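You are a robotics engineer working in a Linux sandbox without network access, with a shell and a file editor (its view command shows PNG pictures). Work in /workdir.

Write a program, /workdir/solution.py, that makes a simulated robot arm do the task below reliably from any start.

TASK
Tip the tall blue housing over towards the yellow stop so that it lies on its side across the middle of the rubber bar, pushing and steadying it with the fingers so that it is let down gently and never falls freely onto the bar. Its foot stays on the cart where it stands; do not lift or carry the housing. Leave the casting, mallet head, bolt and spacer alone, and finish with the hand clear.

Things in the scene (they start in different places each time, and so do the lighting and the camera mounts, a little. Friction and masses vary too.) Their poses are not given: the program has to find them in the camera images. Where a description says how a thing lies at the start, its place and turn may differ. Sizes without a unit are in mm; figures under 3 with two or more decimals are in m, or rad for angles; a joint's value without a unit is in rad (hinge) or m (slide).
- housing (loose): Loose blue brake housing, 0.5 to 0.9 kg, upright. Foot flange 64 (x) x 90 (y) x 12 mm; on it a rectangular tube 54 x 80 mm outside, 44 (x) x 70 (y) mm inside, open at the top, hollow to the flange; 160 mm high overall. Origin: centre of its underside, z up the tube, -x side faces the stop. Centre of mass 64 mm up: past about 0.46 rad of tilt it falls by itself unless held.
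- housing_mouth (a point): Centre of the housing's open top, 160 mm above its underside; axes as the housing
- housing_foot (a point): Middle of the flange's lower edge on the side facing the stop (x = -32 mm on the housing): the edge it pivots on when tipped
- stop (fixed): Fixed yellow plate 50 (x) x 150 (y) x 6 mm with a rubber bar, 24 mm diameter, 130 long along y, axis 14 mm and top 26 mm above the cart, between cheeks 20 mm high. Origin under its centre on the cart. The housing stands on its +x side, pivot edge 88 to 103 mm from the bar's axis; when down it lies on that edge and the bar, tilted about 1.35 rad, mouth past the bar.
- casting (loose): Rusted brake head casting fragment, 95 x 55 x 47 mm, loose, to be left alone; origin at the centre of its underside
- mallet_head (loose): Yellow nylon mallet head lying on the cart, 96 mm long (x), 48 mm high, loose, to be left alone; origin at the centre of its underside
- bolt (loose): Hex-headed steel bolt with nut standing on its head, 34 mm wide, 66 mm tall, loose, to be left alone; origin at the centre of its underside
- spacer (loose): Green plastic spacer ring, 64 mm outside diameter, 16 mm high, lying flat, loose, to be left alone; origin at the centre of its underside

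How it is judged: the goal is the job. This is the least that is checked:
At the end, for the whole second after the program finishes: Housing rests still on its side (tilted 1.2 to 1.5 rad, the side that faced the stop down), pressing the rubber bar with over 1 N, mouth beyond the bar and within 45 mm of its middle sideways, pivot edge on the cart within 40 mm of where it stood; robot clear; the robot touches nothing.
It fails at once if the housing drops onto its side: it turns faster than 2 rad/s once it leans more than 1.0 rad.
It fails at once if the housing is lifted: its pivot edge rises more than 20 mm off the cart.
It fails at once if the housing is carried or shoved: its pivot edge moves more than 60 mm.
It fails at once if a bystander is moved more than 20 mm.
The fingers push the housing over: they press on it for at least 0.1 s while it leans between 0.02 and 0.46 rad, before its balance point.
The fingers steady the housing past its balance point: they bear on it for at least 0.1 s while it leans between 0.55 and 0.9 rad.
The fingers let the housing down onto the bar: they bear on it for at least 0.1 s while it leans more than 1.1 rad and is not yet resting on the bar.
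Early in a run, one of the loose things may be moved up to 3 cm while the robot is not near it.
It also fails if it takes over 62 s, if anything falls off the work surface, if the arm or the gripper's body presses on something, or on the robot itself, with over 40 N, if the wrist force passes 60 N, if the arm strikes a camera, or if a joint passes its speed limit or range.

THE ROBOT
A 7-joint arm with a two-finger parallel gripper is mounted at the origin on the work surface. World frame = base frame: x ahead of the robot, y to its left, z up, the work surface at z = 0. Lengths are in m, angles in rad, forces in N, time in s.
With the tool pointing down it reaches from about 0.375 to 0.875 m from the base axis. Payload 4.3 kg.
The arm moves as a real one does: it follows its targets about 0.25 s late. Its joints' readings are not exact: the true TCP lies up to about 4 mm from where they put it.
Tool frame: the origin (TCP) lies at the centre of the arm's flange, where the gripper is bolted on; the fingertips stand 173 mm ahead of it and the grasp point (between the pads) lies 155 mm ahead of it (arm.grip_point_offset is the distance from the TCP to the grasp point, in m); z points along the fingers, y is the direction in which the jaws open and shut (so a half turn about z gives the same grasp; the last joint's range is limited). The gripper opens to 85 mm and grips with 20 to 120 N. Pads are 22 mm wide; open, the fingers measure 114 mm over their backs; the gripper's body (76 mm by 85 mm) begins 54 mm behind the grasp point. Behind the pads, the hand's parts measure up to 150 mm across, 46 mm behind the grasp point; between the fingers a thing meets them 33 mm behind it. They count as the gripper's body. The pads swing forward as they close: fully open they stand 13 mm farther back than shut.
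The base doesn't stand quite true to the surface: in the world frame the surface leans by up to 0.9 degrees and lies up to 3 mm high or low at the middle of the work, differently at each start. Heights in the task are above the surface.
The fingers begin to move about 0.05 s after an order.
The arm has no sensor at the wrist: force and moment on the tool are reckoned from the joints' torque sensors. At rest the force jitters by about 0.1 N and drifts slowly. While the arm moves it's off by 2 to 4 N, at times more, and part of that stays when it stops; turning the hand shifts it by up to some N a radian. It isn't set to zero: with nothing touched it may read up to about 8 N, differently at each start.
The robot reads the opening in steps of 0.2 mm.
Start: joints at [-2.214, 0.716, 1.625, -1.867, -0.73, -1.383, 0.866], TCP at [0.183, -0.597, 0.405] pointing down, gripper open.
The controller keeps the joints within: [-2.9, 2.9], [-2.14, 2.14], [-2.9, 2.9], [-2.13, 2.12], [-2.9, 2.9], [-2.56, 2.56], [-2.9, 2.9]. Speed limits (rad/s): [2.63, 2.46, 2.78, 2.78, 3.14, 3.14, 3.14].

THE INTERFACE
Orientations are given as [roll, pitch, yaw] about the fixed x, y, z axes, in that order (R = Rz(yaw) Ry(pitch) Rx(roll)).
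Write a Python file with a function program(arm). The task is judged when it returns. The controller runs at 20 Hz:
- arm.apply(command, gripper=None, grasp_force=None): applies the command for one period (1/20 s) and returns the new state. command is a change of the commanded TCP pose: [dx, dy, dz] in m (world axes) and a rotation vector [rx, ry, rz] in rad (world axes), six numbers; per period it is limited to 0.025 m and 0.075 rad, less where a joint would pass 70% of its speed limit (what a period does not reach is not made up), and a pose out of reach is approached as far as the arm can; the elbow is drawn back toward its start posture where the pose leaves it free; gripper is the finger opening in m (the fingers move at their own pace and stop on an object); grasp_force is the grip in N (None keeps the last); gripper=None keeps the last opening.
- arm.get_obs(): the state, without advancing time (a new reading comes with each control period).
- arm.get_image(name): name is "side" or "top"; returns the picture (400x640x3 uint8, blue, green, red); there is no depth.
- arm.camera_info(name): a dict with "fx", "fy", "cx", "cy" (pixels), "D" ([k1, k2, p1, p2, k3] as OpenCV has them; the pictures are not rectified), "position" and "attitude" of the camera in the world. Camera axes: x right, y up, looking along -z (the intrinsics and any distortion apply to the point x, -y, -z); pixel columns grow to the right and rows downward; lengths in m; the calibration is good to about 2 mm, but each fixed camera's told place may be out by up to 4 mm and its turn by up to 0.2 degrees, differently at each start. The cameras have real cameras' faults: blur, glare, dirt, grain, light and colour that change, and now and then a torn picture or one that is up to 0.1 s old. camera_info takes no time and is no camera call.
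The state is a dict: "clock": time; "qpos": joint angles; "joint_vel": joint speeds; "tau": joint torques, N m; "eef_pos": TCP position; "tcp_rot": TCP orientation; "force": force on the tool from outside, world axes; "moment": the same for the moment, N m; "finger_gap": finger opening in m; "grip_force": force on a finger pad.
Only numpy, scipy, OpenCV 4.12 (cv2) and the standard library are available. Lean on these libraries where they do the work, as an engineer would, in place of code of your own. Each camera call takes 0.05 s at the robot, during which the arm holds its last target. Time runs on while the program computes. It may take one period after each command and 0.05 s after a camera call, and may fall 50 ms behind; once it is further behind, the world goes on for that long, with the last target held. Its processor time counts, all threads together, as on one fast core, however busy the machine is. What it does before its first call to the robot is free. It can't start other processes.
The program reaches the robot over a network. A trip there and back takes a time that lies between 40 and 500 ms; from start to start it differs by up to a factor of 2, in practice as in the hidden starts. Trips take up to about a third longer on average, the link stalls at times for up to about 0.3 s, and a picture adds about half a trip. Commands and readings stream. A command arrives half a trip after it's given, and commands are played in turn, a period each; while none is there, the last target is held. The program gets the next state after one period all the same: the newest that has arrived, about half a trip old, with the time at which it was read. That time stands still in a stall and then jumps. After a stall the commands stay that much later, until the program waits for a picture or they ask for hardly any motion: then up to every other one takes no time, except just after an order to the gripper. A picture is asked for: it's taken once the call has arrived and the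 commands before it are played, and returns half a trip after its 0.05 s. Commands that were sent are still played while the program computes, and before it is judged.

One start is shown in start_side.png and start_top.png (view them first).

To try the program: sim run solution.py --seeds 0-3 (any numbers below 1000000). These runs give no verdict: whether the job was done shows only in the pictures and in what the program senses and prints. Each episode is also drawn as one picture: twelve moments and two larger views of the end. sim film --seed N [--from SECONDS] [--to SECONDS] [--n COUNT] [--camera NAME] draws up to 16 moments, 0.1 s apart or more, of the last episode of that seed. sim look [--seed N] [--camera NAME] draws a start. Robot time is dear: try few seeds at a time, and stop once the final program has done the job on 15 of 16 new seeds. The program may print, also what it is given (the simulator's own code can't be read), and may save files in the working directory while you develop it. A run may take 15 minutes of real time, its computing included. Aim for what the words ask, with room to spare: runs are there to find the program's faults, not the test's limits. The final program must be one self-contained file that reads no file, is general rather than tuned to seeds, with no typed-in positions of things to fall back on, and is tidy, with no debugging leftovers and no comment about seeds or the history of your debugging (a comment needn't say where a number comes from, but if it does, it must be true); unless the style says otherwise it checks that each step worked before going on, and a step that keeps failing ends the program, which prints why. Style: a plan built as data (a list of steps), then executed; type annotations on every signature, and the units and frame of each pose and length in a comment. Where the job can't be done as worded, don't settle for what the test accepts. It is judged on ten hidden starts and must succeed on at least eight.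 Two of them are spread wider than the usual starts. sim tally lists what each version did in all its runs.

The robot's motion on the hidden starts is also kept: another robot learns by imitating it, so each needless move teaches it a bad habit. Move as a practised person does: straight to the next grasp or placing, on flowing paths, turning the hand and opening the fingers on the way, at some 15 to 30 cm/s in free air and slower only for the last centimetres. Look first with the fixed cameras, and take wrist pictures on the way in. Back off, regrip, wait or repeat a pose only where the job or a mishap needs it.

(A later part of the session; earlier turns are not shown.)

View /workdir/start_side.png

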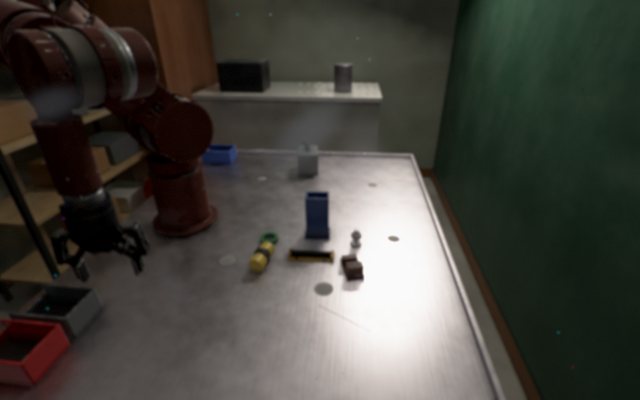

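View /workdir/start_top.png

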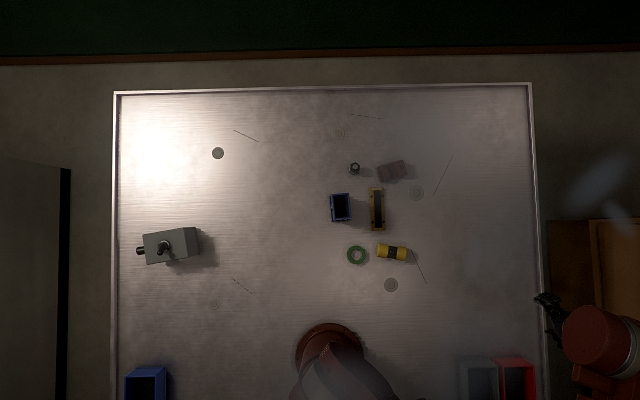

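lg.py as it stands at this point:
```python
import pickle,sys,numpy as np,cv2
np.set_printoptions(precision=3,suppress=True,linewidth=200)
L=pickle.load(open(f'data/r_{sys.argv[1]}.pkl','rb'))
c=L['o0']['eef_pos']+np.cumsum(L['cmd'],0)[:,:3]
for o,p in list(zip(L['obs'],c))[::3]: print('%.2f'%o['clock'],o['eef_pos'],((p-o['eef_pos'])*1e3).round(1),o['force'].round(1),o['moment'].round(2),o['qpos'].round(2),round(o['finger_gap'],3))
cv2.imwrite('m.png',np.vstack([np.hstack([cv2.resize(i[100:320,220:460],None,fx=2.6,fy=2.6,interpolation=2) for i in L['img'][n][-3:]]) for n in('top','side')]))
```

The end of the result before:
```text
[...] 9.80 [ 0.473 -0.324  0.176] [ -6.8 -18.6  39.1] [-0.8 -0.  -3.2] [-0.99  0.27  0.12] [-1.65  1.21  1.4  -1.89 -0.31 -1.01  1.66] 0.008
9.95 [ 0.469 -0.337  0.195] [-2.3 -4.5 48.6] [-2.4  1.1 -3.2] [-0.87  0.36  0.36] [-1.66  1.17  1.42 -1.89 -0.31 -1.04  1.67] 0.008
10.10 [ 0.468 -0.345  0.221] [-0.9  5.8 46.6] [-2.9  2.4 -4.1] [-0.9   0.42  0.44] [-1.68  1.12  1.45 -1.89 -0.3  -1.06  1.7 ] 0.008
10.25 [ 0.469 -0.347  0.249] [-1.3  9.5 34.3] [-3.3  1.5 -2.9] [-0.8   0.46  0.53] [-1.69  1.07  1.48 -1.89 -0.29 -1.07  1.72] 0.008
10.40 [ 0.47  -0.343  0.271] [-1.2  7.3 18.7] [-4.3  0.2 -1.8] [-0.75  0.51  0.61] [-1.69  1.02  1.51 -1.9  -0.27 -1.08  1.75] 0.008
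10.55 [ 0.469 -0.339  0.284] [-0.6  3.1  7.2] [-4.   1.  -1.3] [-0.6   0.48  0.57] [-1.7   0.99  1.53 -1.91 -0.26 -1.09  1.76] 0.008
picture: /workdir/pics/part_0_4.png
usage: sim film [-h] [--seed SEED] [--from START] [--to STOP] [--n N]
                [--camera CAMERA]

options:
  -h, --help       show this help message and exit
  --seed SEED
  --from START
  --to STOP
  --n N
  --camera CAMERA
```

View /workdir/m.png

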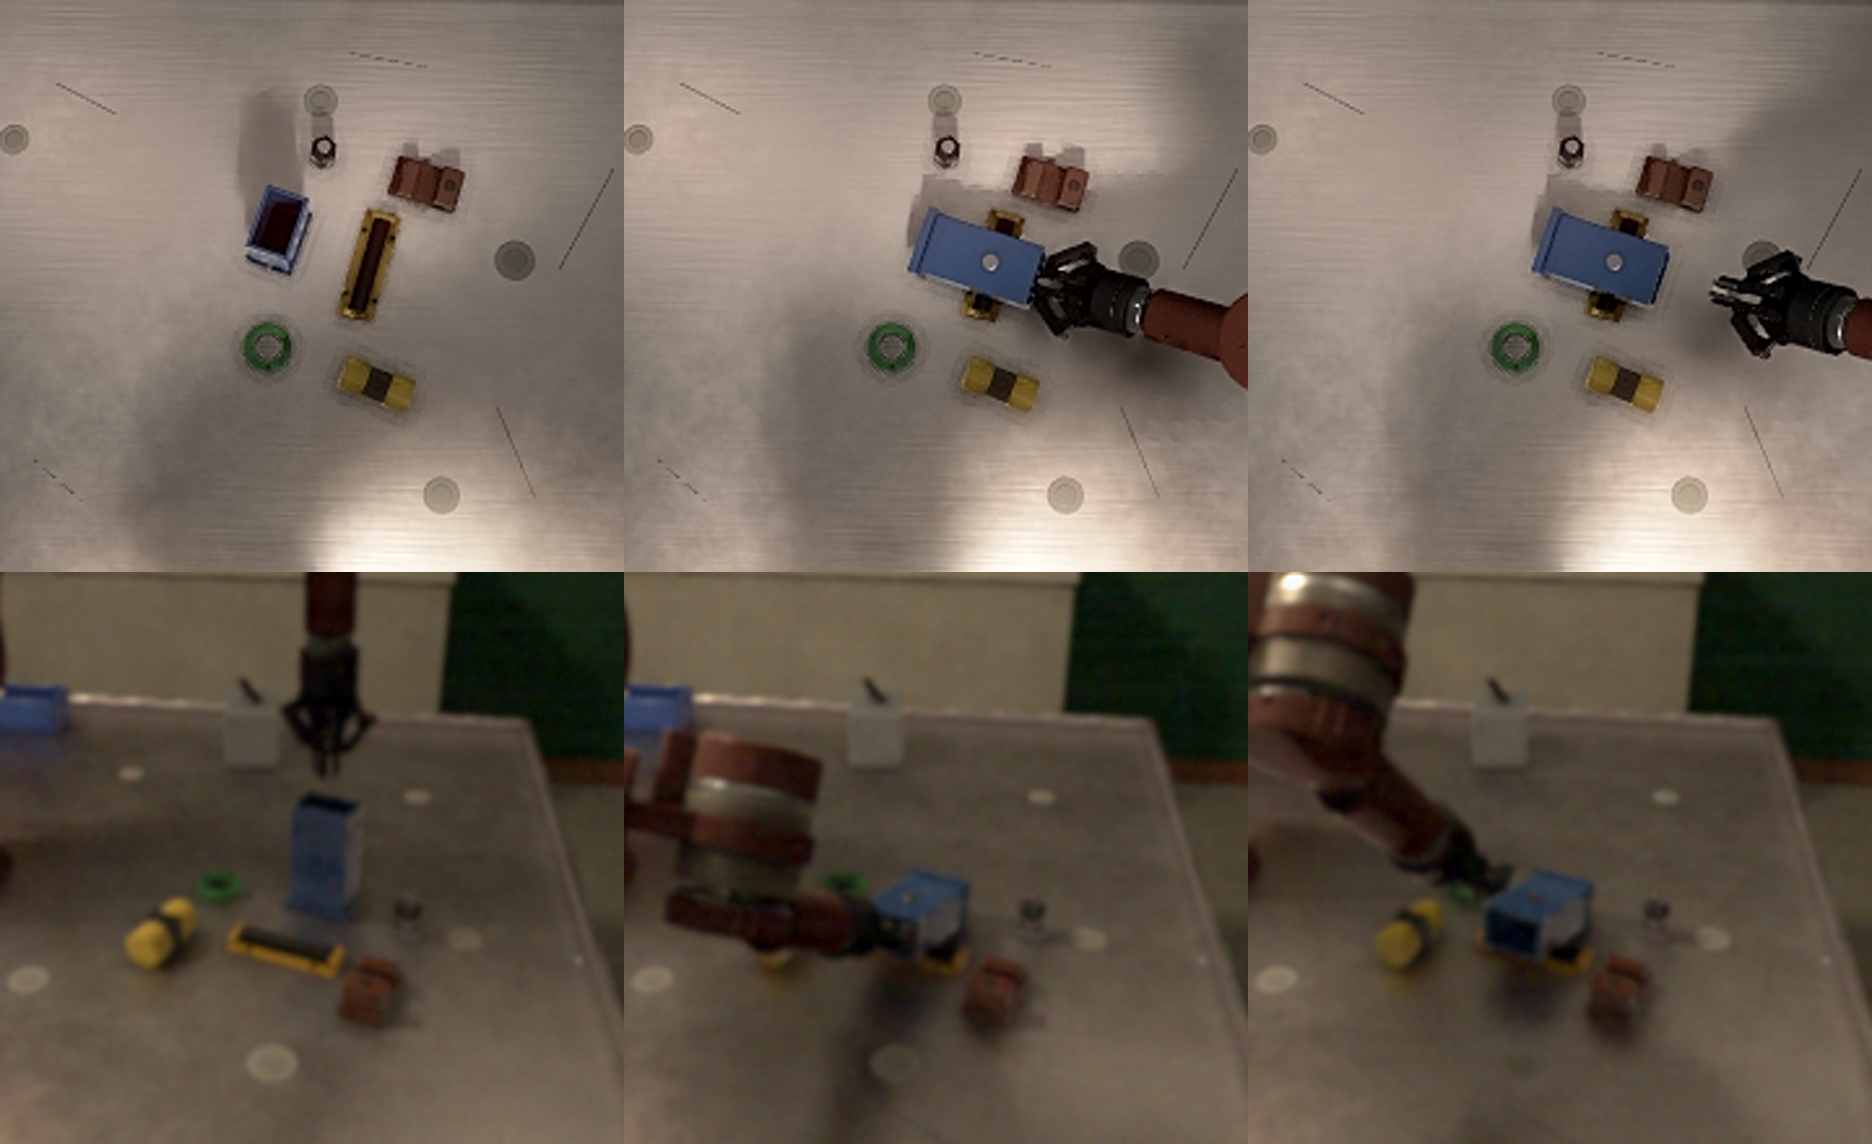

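```bash
cd /workdir; cat > kin.py <<'E'
import pickle,numpy as np,itertools
from scipy.spatial.transform import Rotation as R
np.set_printoptions(precision=4,suppress=True,linewidth=200)
L=pickle.load(open('data/r_73710.pkl','rb'))
Q=np.array([o['qpos'] for o in L['obs']]);P=np.array([o['eef_pos'] for o in L['obs']]);RR=R.from_euler('xyz',[o['tcp_rot'] for o in L['obs']])
res=[]
E=np.eye(3)
for ax in itertools.product([E[2],-E[2]],[E[0],-E[0],E[1],-E[1]],[E[2],-E[2]],[E[0],-E[0],E[1],-E[1]],[E[2],-E[2]],[E[0],-E[0],E[1],-E[1]],[E[2],-E[2]]):
    r=R.identity(len(Q[::10]))
    for i in range(7): r=r*R.from_rotvec(Q[::10,i,None]*ax[i])
    t=r.inv()*RR[::10]; res.append(((t*t.mean().inv()).magnitude().max(),np.array(ax),t.mean()))
res.sort(key=lambda x:x[0]); print([r[0] for r in res[:4]]); _,ax,t=res[0]; print(ax,t.as_rotvec())
r=R.identity(len(Q));A=[]
for i in range(7): r=r*R.from_rotvec(Q[:,i,None]*ax[i]); A.append(r.as_matrix())
A=np.concatenate(A,2).reshape(-1,21); x,*_,s=np.linalg.lstsq(A,P.ravel(),rcond=1e-8); print(x.reshape(7,3),abs(A@x-P.ravel()).max(),s)
pickle.dump((ax,t,x.reshape(7,3)),open('data/kin.pk','wb'))
E
python3 kin.py
```

View /workdir/pics/part_0_4.png

```text
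[np.float64(7.555507481177957e-16), np.float64(0.4307409921488974), np.float64(0.5504861702151249), np.float64(0.5666079443149707)]
[[ 0.  0.  1.]
 [ 0.  1.  0.]
 [ 0.  0.  1.]
 [-0. -1. -0.]
 [ 0.  0.  1.]
 [-0. -1. -0.]
 [ 0.  0.  1.]] [ 0.     -0.      3.1415]
[[-0.      0.0552  0.3646]
 [ 0.      0.0552  0.2461]
 [-0.     -0.045   0.2461]
 [-0.     -0.045   0.1956]
 [ 0.     -0.0346  0.1956]
 [-0.     -0.0346  0.0997]
 [ 0.     -0.      0.0997]] 9.992007221626409e-16 [36.3168 35.8636 35.5949  7.99    7.4389  4.6936  3.9862  2.925   2.6316  1.8842  1.6923  0.8815  0.7889  0.5952  0.3867  0.      0.      0.      0.      0.      0.    ]
```

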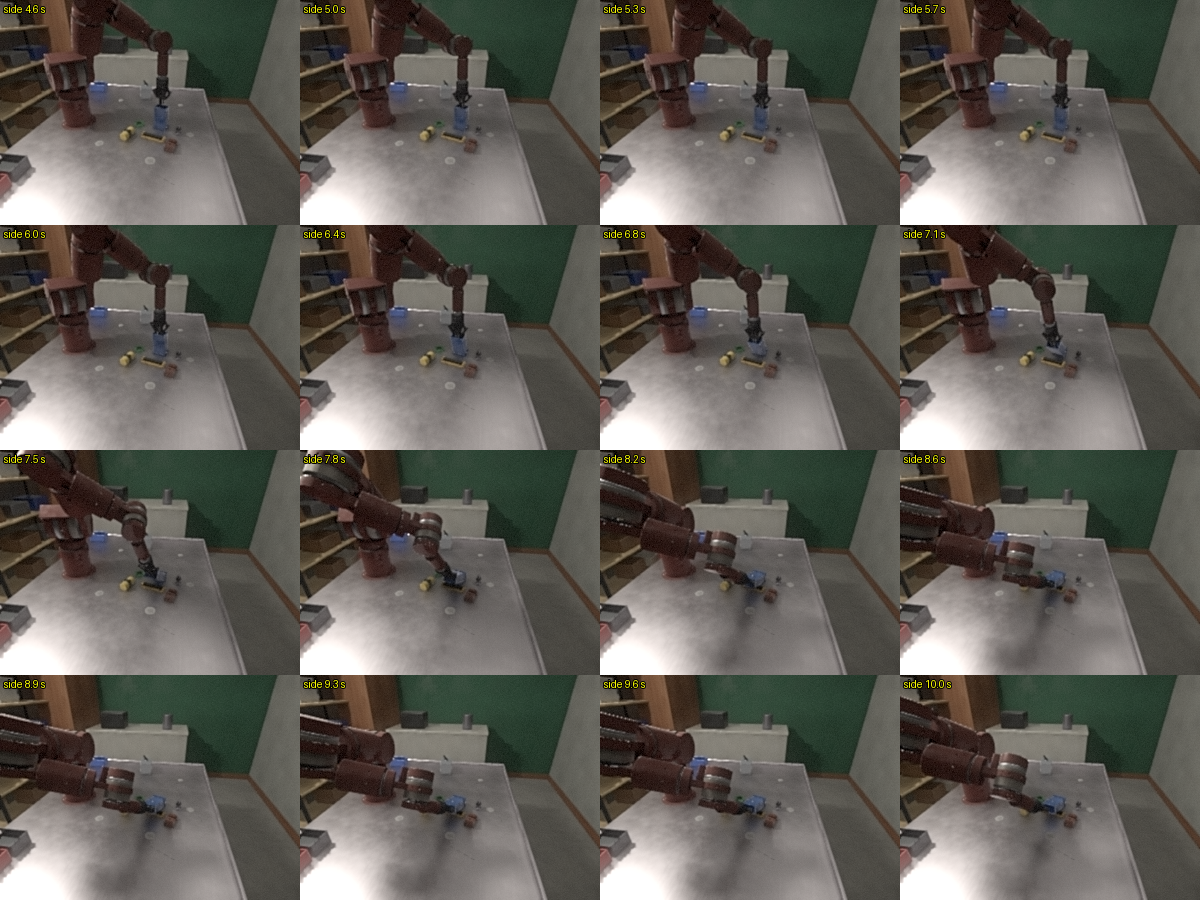

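```bash
cd /workdir; sim run dev.py --seeds 1-2 | grep -v Scene; python3 lg.py 17335 | awk 'NR%2==0'; python3 lg.py 12774| awk 'NR%2==0'
```

View /workdir/m.png

```text
seed 1: stopped at 5.30 s: the program stopped with an error, or used up its computing time (5.3 s, 0.19 s of it while the program computed)
  peaks (forces smoothed over 0.04 s; joint_speed as a share of its limit): {'wrist_N': 41.45, 'joint_speed': 0.68}
  printed:
    Traceback (most recent call last):
      File "/workdir/dev.py", line 431, in program
        try: _program(W())
             ~~~~~~~~^^^^^
      File "/workdir/dev.py", line 416, in program
        hand.follow(step)
        ~~~~~~~~~~~^^^^^^
      File "/workdir/dev.py", line 407, in follow
        raise Failure(f"the hand met a force of {force:.0f} N")
    program.Failure: the hand met a force of 60 N
    travel to the mouth 0.425
    shift [0.02689301 0.39808752]
    enter the mouth 4.525
    log 12774
seed 2: ran (11.62 s, 0.19 s of it while the program computed)
  peaks (forces smoothed over 0.04 s; joint_speed as a share of its limit): {'wrist_N': 3.17, 'joint_speed': 0.56}
  printed:
    travel to the mouth 0.4167
    shift [-0.36541697  3.27389712]
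    enter the mouth 3.4417
    tip the housing and let it down 4.4417
    draw the hand clear 8.2917
    log 17335
seed 1 drawn, picture: /workdir/pics/film_17_1.png
seed 2 drawn, picture: /workdir/pics/film_17_2.png
2 run
0.61 [ 0.183 -0.597  0.404] [2.3 4.2 0.3] [-0.1  0.2 -1.7] [ 0.02 -0.13 -0.02] [-2.21  0.72  1.62 -1.87 -0.73 -1.38  0.87] 0.073
0.92 [ 0.188 -0.591  0.405] [22.3 43.2  3.6] [-1.3 -1.8 -2.1] [ 0.02 -0.17  0.06] [-2.21  0.71  1.63 -1.88 -0.72 -1.37  0.89] 0.027
1.21 [ 0.214 -0.543  0.409] [35.3 68.9  4.3] [-1.4 -1.6 -0.2] [ 0.04 -0.04  0.09] [-2.22  0.62  1.68 -1.98 -0.64 -1.3   1.01] 0.008
1.51 [ 0.252 -0.472  0.414] [37.2 71.6  4.6] [-0.2 -2.6 -2.4] [ 0.1  -0.2   0.19] [-2.22  0.46  1.73 -2.1  -0.49 -1.17  1.13] 0.008
1.81 [ 0.288 -0.401  0.418] [41.  74.1  4.3] [-1.9 -2.9 -3.5] [ 0.1  -0.32  0.21] [-1.92  0.18  1.36 -2.12 -0.23 -1.01  1.06] 0.008
2.12 [ 0.331 -0.324  0.423] [37.1 71.1  2.2] [-1.6 -2.3 -2.5] [ 0.09 -0.26  0.2 ] [-1.52  0.1   1.03 -2.13 -0.12 -0.97  1.15] 0.008
2.42 [ 0.37  -0.251  0.426] [38.3 72.6 -0.5] [-0.4 -2.2 -0.6] [ 0.09 -0.06  0.19] [-1.22  0.08  0.87 -2.13 -0.08 -0.96  1.34] 0.008
2.71 [ 0.407 -0.179  0.426] [40.8 74.5 -9.2] [-0.8 -3.2 -0.1] [ 0.12 -0.03  0.26] [-1.02  0.08  0.84 -2.13 -0.08 -0.96  1.6 ] 0.008
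3.02 [ 0.445 -0.105  0.416] [ 23.3  39.7 -43.6] [-0.8 -2.4 -1.4] [ 0.09 -0.18  0.23] [-0.87  0.12  0.89 -2.13 -0.12 -0.94  1.91] 0.008
3.31 [ 0.464 -0.068  0.376] [  4.3   3.2 -19.4] [-0.  -2.7 -0.1] [0.14 0.01 0.21] [-0.64  0.22  0.74 -2.13 -0.19 -0.86  2.09] 0.008
3.74 [ 0.467 -0.065  0.357] [  1.7  -0.1 -13.2] [ 0.1 -2.4  0.3] [0.1  0.03 0.16] [-0.55  0.26  0.64 -2.13 -0.22 -0.81  2.13] 0.008
4.04 [ 0.468 -0.066  0.344] [  0.4   1.  -17.6] [ 0.9 -2.7  0.6] [0.12 0.09 0.16] [-0.5   0.3   0.58 -2.12 -0.23 -0.78  2.13] 0.008
4.35 [ 0.469 -0.065  0.326] [ -0.1  -0.4 -16.4] [ 1.2 -1.7  1.2] [0.1  0.13 0.09] [-0.43  0.34  0.5  -2.12 -0.24 -0.74  2.12] 0.008
4.64 [ 0.469 -0.065  0.311] [-0.3 -1.4 -2.4] [ 1.5 -0.7  1.7] [ 0.08  0.2  -0.  ] [-0.38  0.37  0.44 -2.12 -0.24 -0.7   2.12] 0.008
4.94 [ 0.468 -0.067  0.309] [ -5.5 -15.6  -0.2] [ 1.8 -0.6  1.3] [0.08 0.16 0.01] [-0.38  0.37  0.43 -2.12 -0.24 -0.69  2.11] 0.008
5.24 [ 0.463 -0.082  0.309] [ -7.4 -21.3  -2.3] [0.6 1.1 1.7] [ 0.29 -0.05  0.02] [-0.39  0.37  0.41 -2.12 -0.23 -0.69  2.06] 0.008
5.54 [ 0.456 -0.104  0.308] [ -6.9 -20.   -7. ] [-0.8  0.5  0.5] [ 0.11 -0.24  0.06] [-0.41  0.37  0.37 -2.12 -0.22 -0.68  2.02] 0.008
5.85 [ 0.448 -0.126  0.301] [-11.2 -32.6  -6.4] [-0.3 -0.4  0.4] [ 0.1  -0.11  0.09] [-0.44  0.39  0.34 -2.12 -0.21 -0.66  1.93] 0.008
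6.14 [ 0.436 -0.16   0.294] [-12.7 -38.5 -12.1] [-0.5  0.2 -0.9] [-0.08 -0.06  0.  ] [-0.59  0.39  0.39 -2.12 -0.09 -0.65  1.74] 0.008
6.45 [ 0.423 -0.202  0.282] [-13.4 -37.3 -18.3] [-0.6 -1.8 -2.5] [-0.28 -0.15  0.08] [-0.8   0.43  0.48 -2.1   0.06 -0.67  1.48] 0.008
6.75 [ 0.409 -0.243  0.262] [-12.5 -35.3 -24.9] [ 0.5 -1.3 -3.8] [-0.44 -0.08  0.03] [-1.    0.5   0.56 -2.05  0.19 -0.73  1.26] 0.008
7.04 [ 0.396 -0.28   0.236] [-11.3 -32.9 -31.6] [-0.9 -1.3 -3.2] [-0.56  0.04  0.05] [-1.17  0.62  0.62 -1.99  0.25 -0.81  1.09] 0.008
7.35 [ 0.384 -0.315  0.202] [ -7.6 -22.5 -28.3] [-3.   0.  -4.7] [-0.75  0.02  0.  ] [-1.32  0.76  0.69 -1.91  0.27 -0.92  0.99] 0.008
7.64 [ 0.376 -0.338  0.172] [ -3.9 -11.7 -17. ] [-1.9 -0.7 -5.5] [-0.82  0.01  0.06] [-1.44  0.9   0.77 -1.85  0.24 -1.    0.98] 0.008
7.94 [ 0.372 -0.35   0.154] [-0.7 -2.9 -3.7] [-1.4 -1.6 -3.5] [-0.51 -0.11  0.12] [-1.53  0.99  0.87 -1.83  0.17 -1.04  1.02] 0.008
8.49 [ 0.371 -0.353  0.151] [-0.3 -1.3  0.4] [-0.  -2.2 -3.7] [-0.47 -0.11  0.19] [-1.6   1.04  0.97 -1.84  0.09 -1.05  1.1 ] 0.008
8.80 [ 0.371 -0.355  0.153] [ -6.7 -17.7   8.9] [ 0.3 -2.1 -4.2] [-0.46 -0.16  0.19] [-1.63  1.06  1.02 -1.85  0.05 -1.05  1.14] 0.008
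9.10 [ 0.361 -0.373  0.162] [ -8.3 -33.3  27. ] [-0.1  0.6 -3.7] [-0.52 -0.08  0.  ] [-1.67  1.05  1.06 -1.85 -0.01 -1.08  1.19] 0.008
9.39 [ 0.354 -0.405  0.193] [-2.6 -5.6 49.6] [-1.7 -1.4 -4.6] [-0.49 -0.2   0.12] [-1.72  1.    1.12 -1.83 -0.06 -1.13  1.25] 0.008
9.62 [ 0.354 -0.414  0.234] [-0.6  8.1 48.8] [-2.1 -1.9 -2.8] [-0.44 -0.13  0.12] [-1.76  0.93  1.19 -1.84 -0.06 -1.16  1.3 ] 0.008
10.00 [ 0.353 -0.408  0.28 ] [ 0.1  3.2 10.2] [-1.4 -2.4 -4.6] [-0.38 -0.28  0.21] [-1.8   0.83  1.27 -1.88 -0.05 -1.18  1.36] 0.008
0.62 [ 0.183 -0.597  0.405] [ 1.3  4.6 -0.1] [-0.3 -2.1 -0.6] [-0.01  0.01 -0.04] [-2.21  0.72  1.62 -1.87 -0.73 -1.38  0.87] 0.073
0.93 [ 0.187 -0.592  0.406] [12.6 48.6  0.6] [-1.4 -2.2 -0.1] [-0.08  0.03 -0.11] [-2.22  0.7   1.63 -1.88 -0.72 -1.37  0.88] 0.028
1.23 [ 0.202 -0.54   0.408] [21.  77.2  2.2] [-0.6 -2.4  1.3] [-0.18  0.01 -0.03] [-2.26  0.62  1.71 -2.   -0.64 -1.3   0.95] 0.008
1.52 [ 0.222 -0.47   0.405] [24.3 87.2  9. ] [ 0.8 -2.5 -0. ] [-0.1  -0.04  0.04] [-2.22  0.37  1.61 -2.12 -0.4  -1.09  0.85] 0.008
1.82 [ 0.239 -0.411  0.41 ] [ 31.1 108.5   7.2] [-1.8 -2.8 -0.6] [-0.02  0.03 -0.16] [-1.82  0.16  1.09 -2.13 -0.18 -0.97  0.65] 0.008
2.12 [ 0.263 -0.334  0.413] [ 30.7 112.    7.6] [-0.5 -3.3 -1.1] [-0.01  0.01 -0.05] [-1.29  0.11  0.58 -2.13 -0.07 -0.94  0.62] 0.008
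2.42 [ 0.288 -0.253  0.417] [ 30.2 111.5   6.8] [-0.6 -1.1 -0.6] [ 0.02  0.01 -0.05] [-0.79  0.09  0.22 -2.13 -0.02 -0.94  0.72] 0.008
2.73 [ 0.311 -0.172  0.419] [ 30.5 111.6   6.3] [-1.2 -1.8 -1.8] [ 0.11  0.03 -0.1 ] [-0.36  0.09 -0.01 -2.13  0.01 -0.93  0.91] 0.008
3.02 [ 0.334 -0.092  0.421] [ 31.  111.8   5.9] [ 0.2 -1.8  0.8] [-0.09 -0.02 -0.02] [-0.06  0.09 -0.08 -2.13  0.02 -0.94  1.14] 0.008
3.33 [ 0.355 -0.013  0.421] [ 34.6 113.3   5. ] [-1.2 -2.1 -0.3] [-0.05  0.03 -0.08] [ 0.11  0.09 -0.02 -2.12  0.02 -0.94  1.38] 0.008
3.62 [0.379 0.067 0.421] [ 34.1 114.2  -0.1] [ 1.2 -2.1 -2.2] [ 0.11 -0.03  0.1 ] [ 0.23  0.12  0.07 -2.08  0.01 -0.94  1.6 ] 0.008
3.92 [0.403 0.146 0.417] [ 32.5 110.  -16.8] [ 0.  -1.8  0.3] [-0.1  -0.01  0.02] [ 0.33  0.19  0.15 -2.01 -0.01 -0.94  1.79] 0.008
4.22 [0.424 0.219 0.396] [ 15.3  51.  -36.4] [ 0.1 -1.7 -1. ] [ 0.09 -0.02 -0.02] [ 0.39  0.28  0.22 -1.94 -0.06 -0.93  1.95] 0.008
4.67 [0.431 0.243 0.355] [ 8.1 26.9 -1.2] [-1.3 -2.3 -0.8] [-0.02  0.04 -0.09] [ 0.4   0.36  0.27 -1.96 -0.11 -0.84  2.03] 0.008
4.97 [0.433 0.244 0.349] [  6.1  26.  -13.7] [-0.7 -2.5  0.2] [-0.07  0.01 -0.06] [ 0.39  0.37  0.28 -1.96 -0.12 -0.82  2.04] 0.008
5.28 [0.433 0.244 0.331] [  6.2  26.4 -12.9] [-7.  -1.2 57.6] [-0.66  1.38 -0.04] [ 0.39  0.4   0.28 -1.98 -0.13 -0.78  2.05] 0.008
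Traceback (most recent call last):
  File "/workdir/lg.py", line 6, in <module>
    cv2.imwrite('m.png',np.vstack([np.hstack([cv2.resize(i[100:320,220:460],None,fx=2.6,fy=2.6,interpolation=2) for i in L['img'][n][-3:]]) for n in('top','side')]))
                        ~~~~~~~~~^^^^^^^^^^^^^^^^^^^^^^^^^^^^^^^^^^^^^^^^^^^^^^^^^^^^^^^^^^^^^^^^^^^^^^^^^^^^^^^^^^^^^^^^^^^^^^^^^^^^^^^^^^^^^^^^^^^^^^^^^^^^^^^^^^^
ValueError: all the input array dimensions except for the concatenation axis must match exactly, but along dimension 1, the array at index 0 has size 624 and the array at index 1 has size 1248
```

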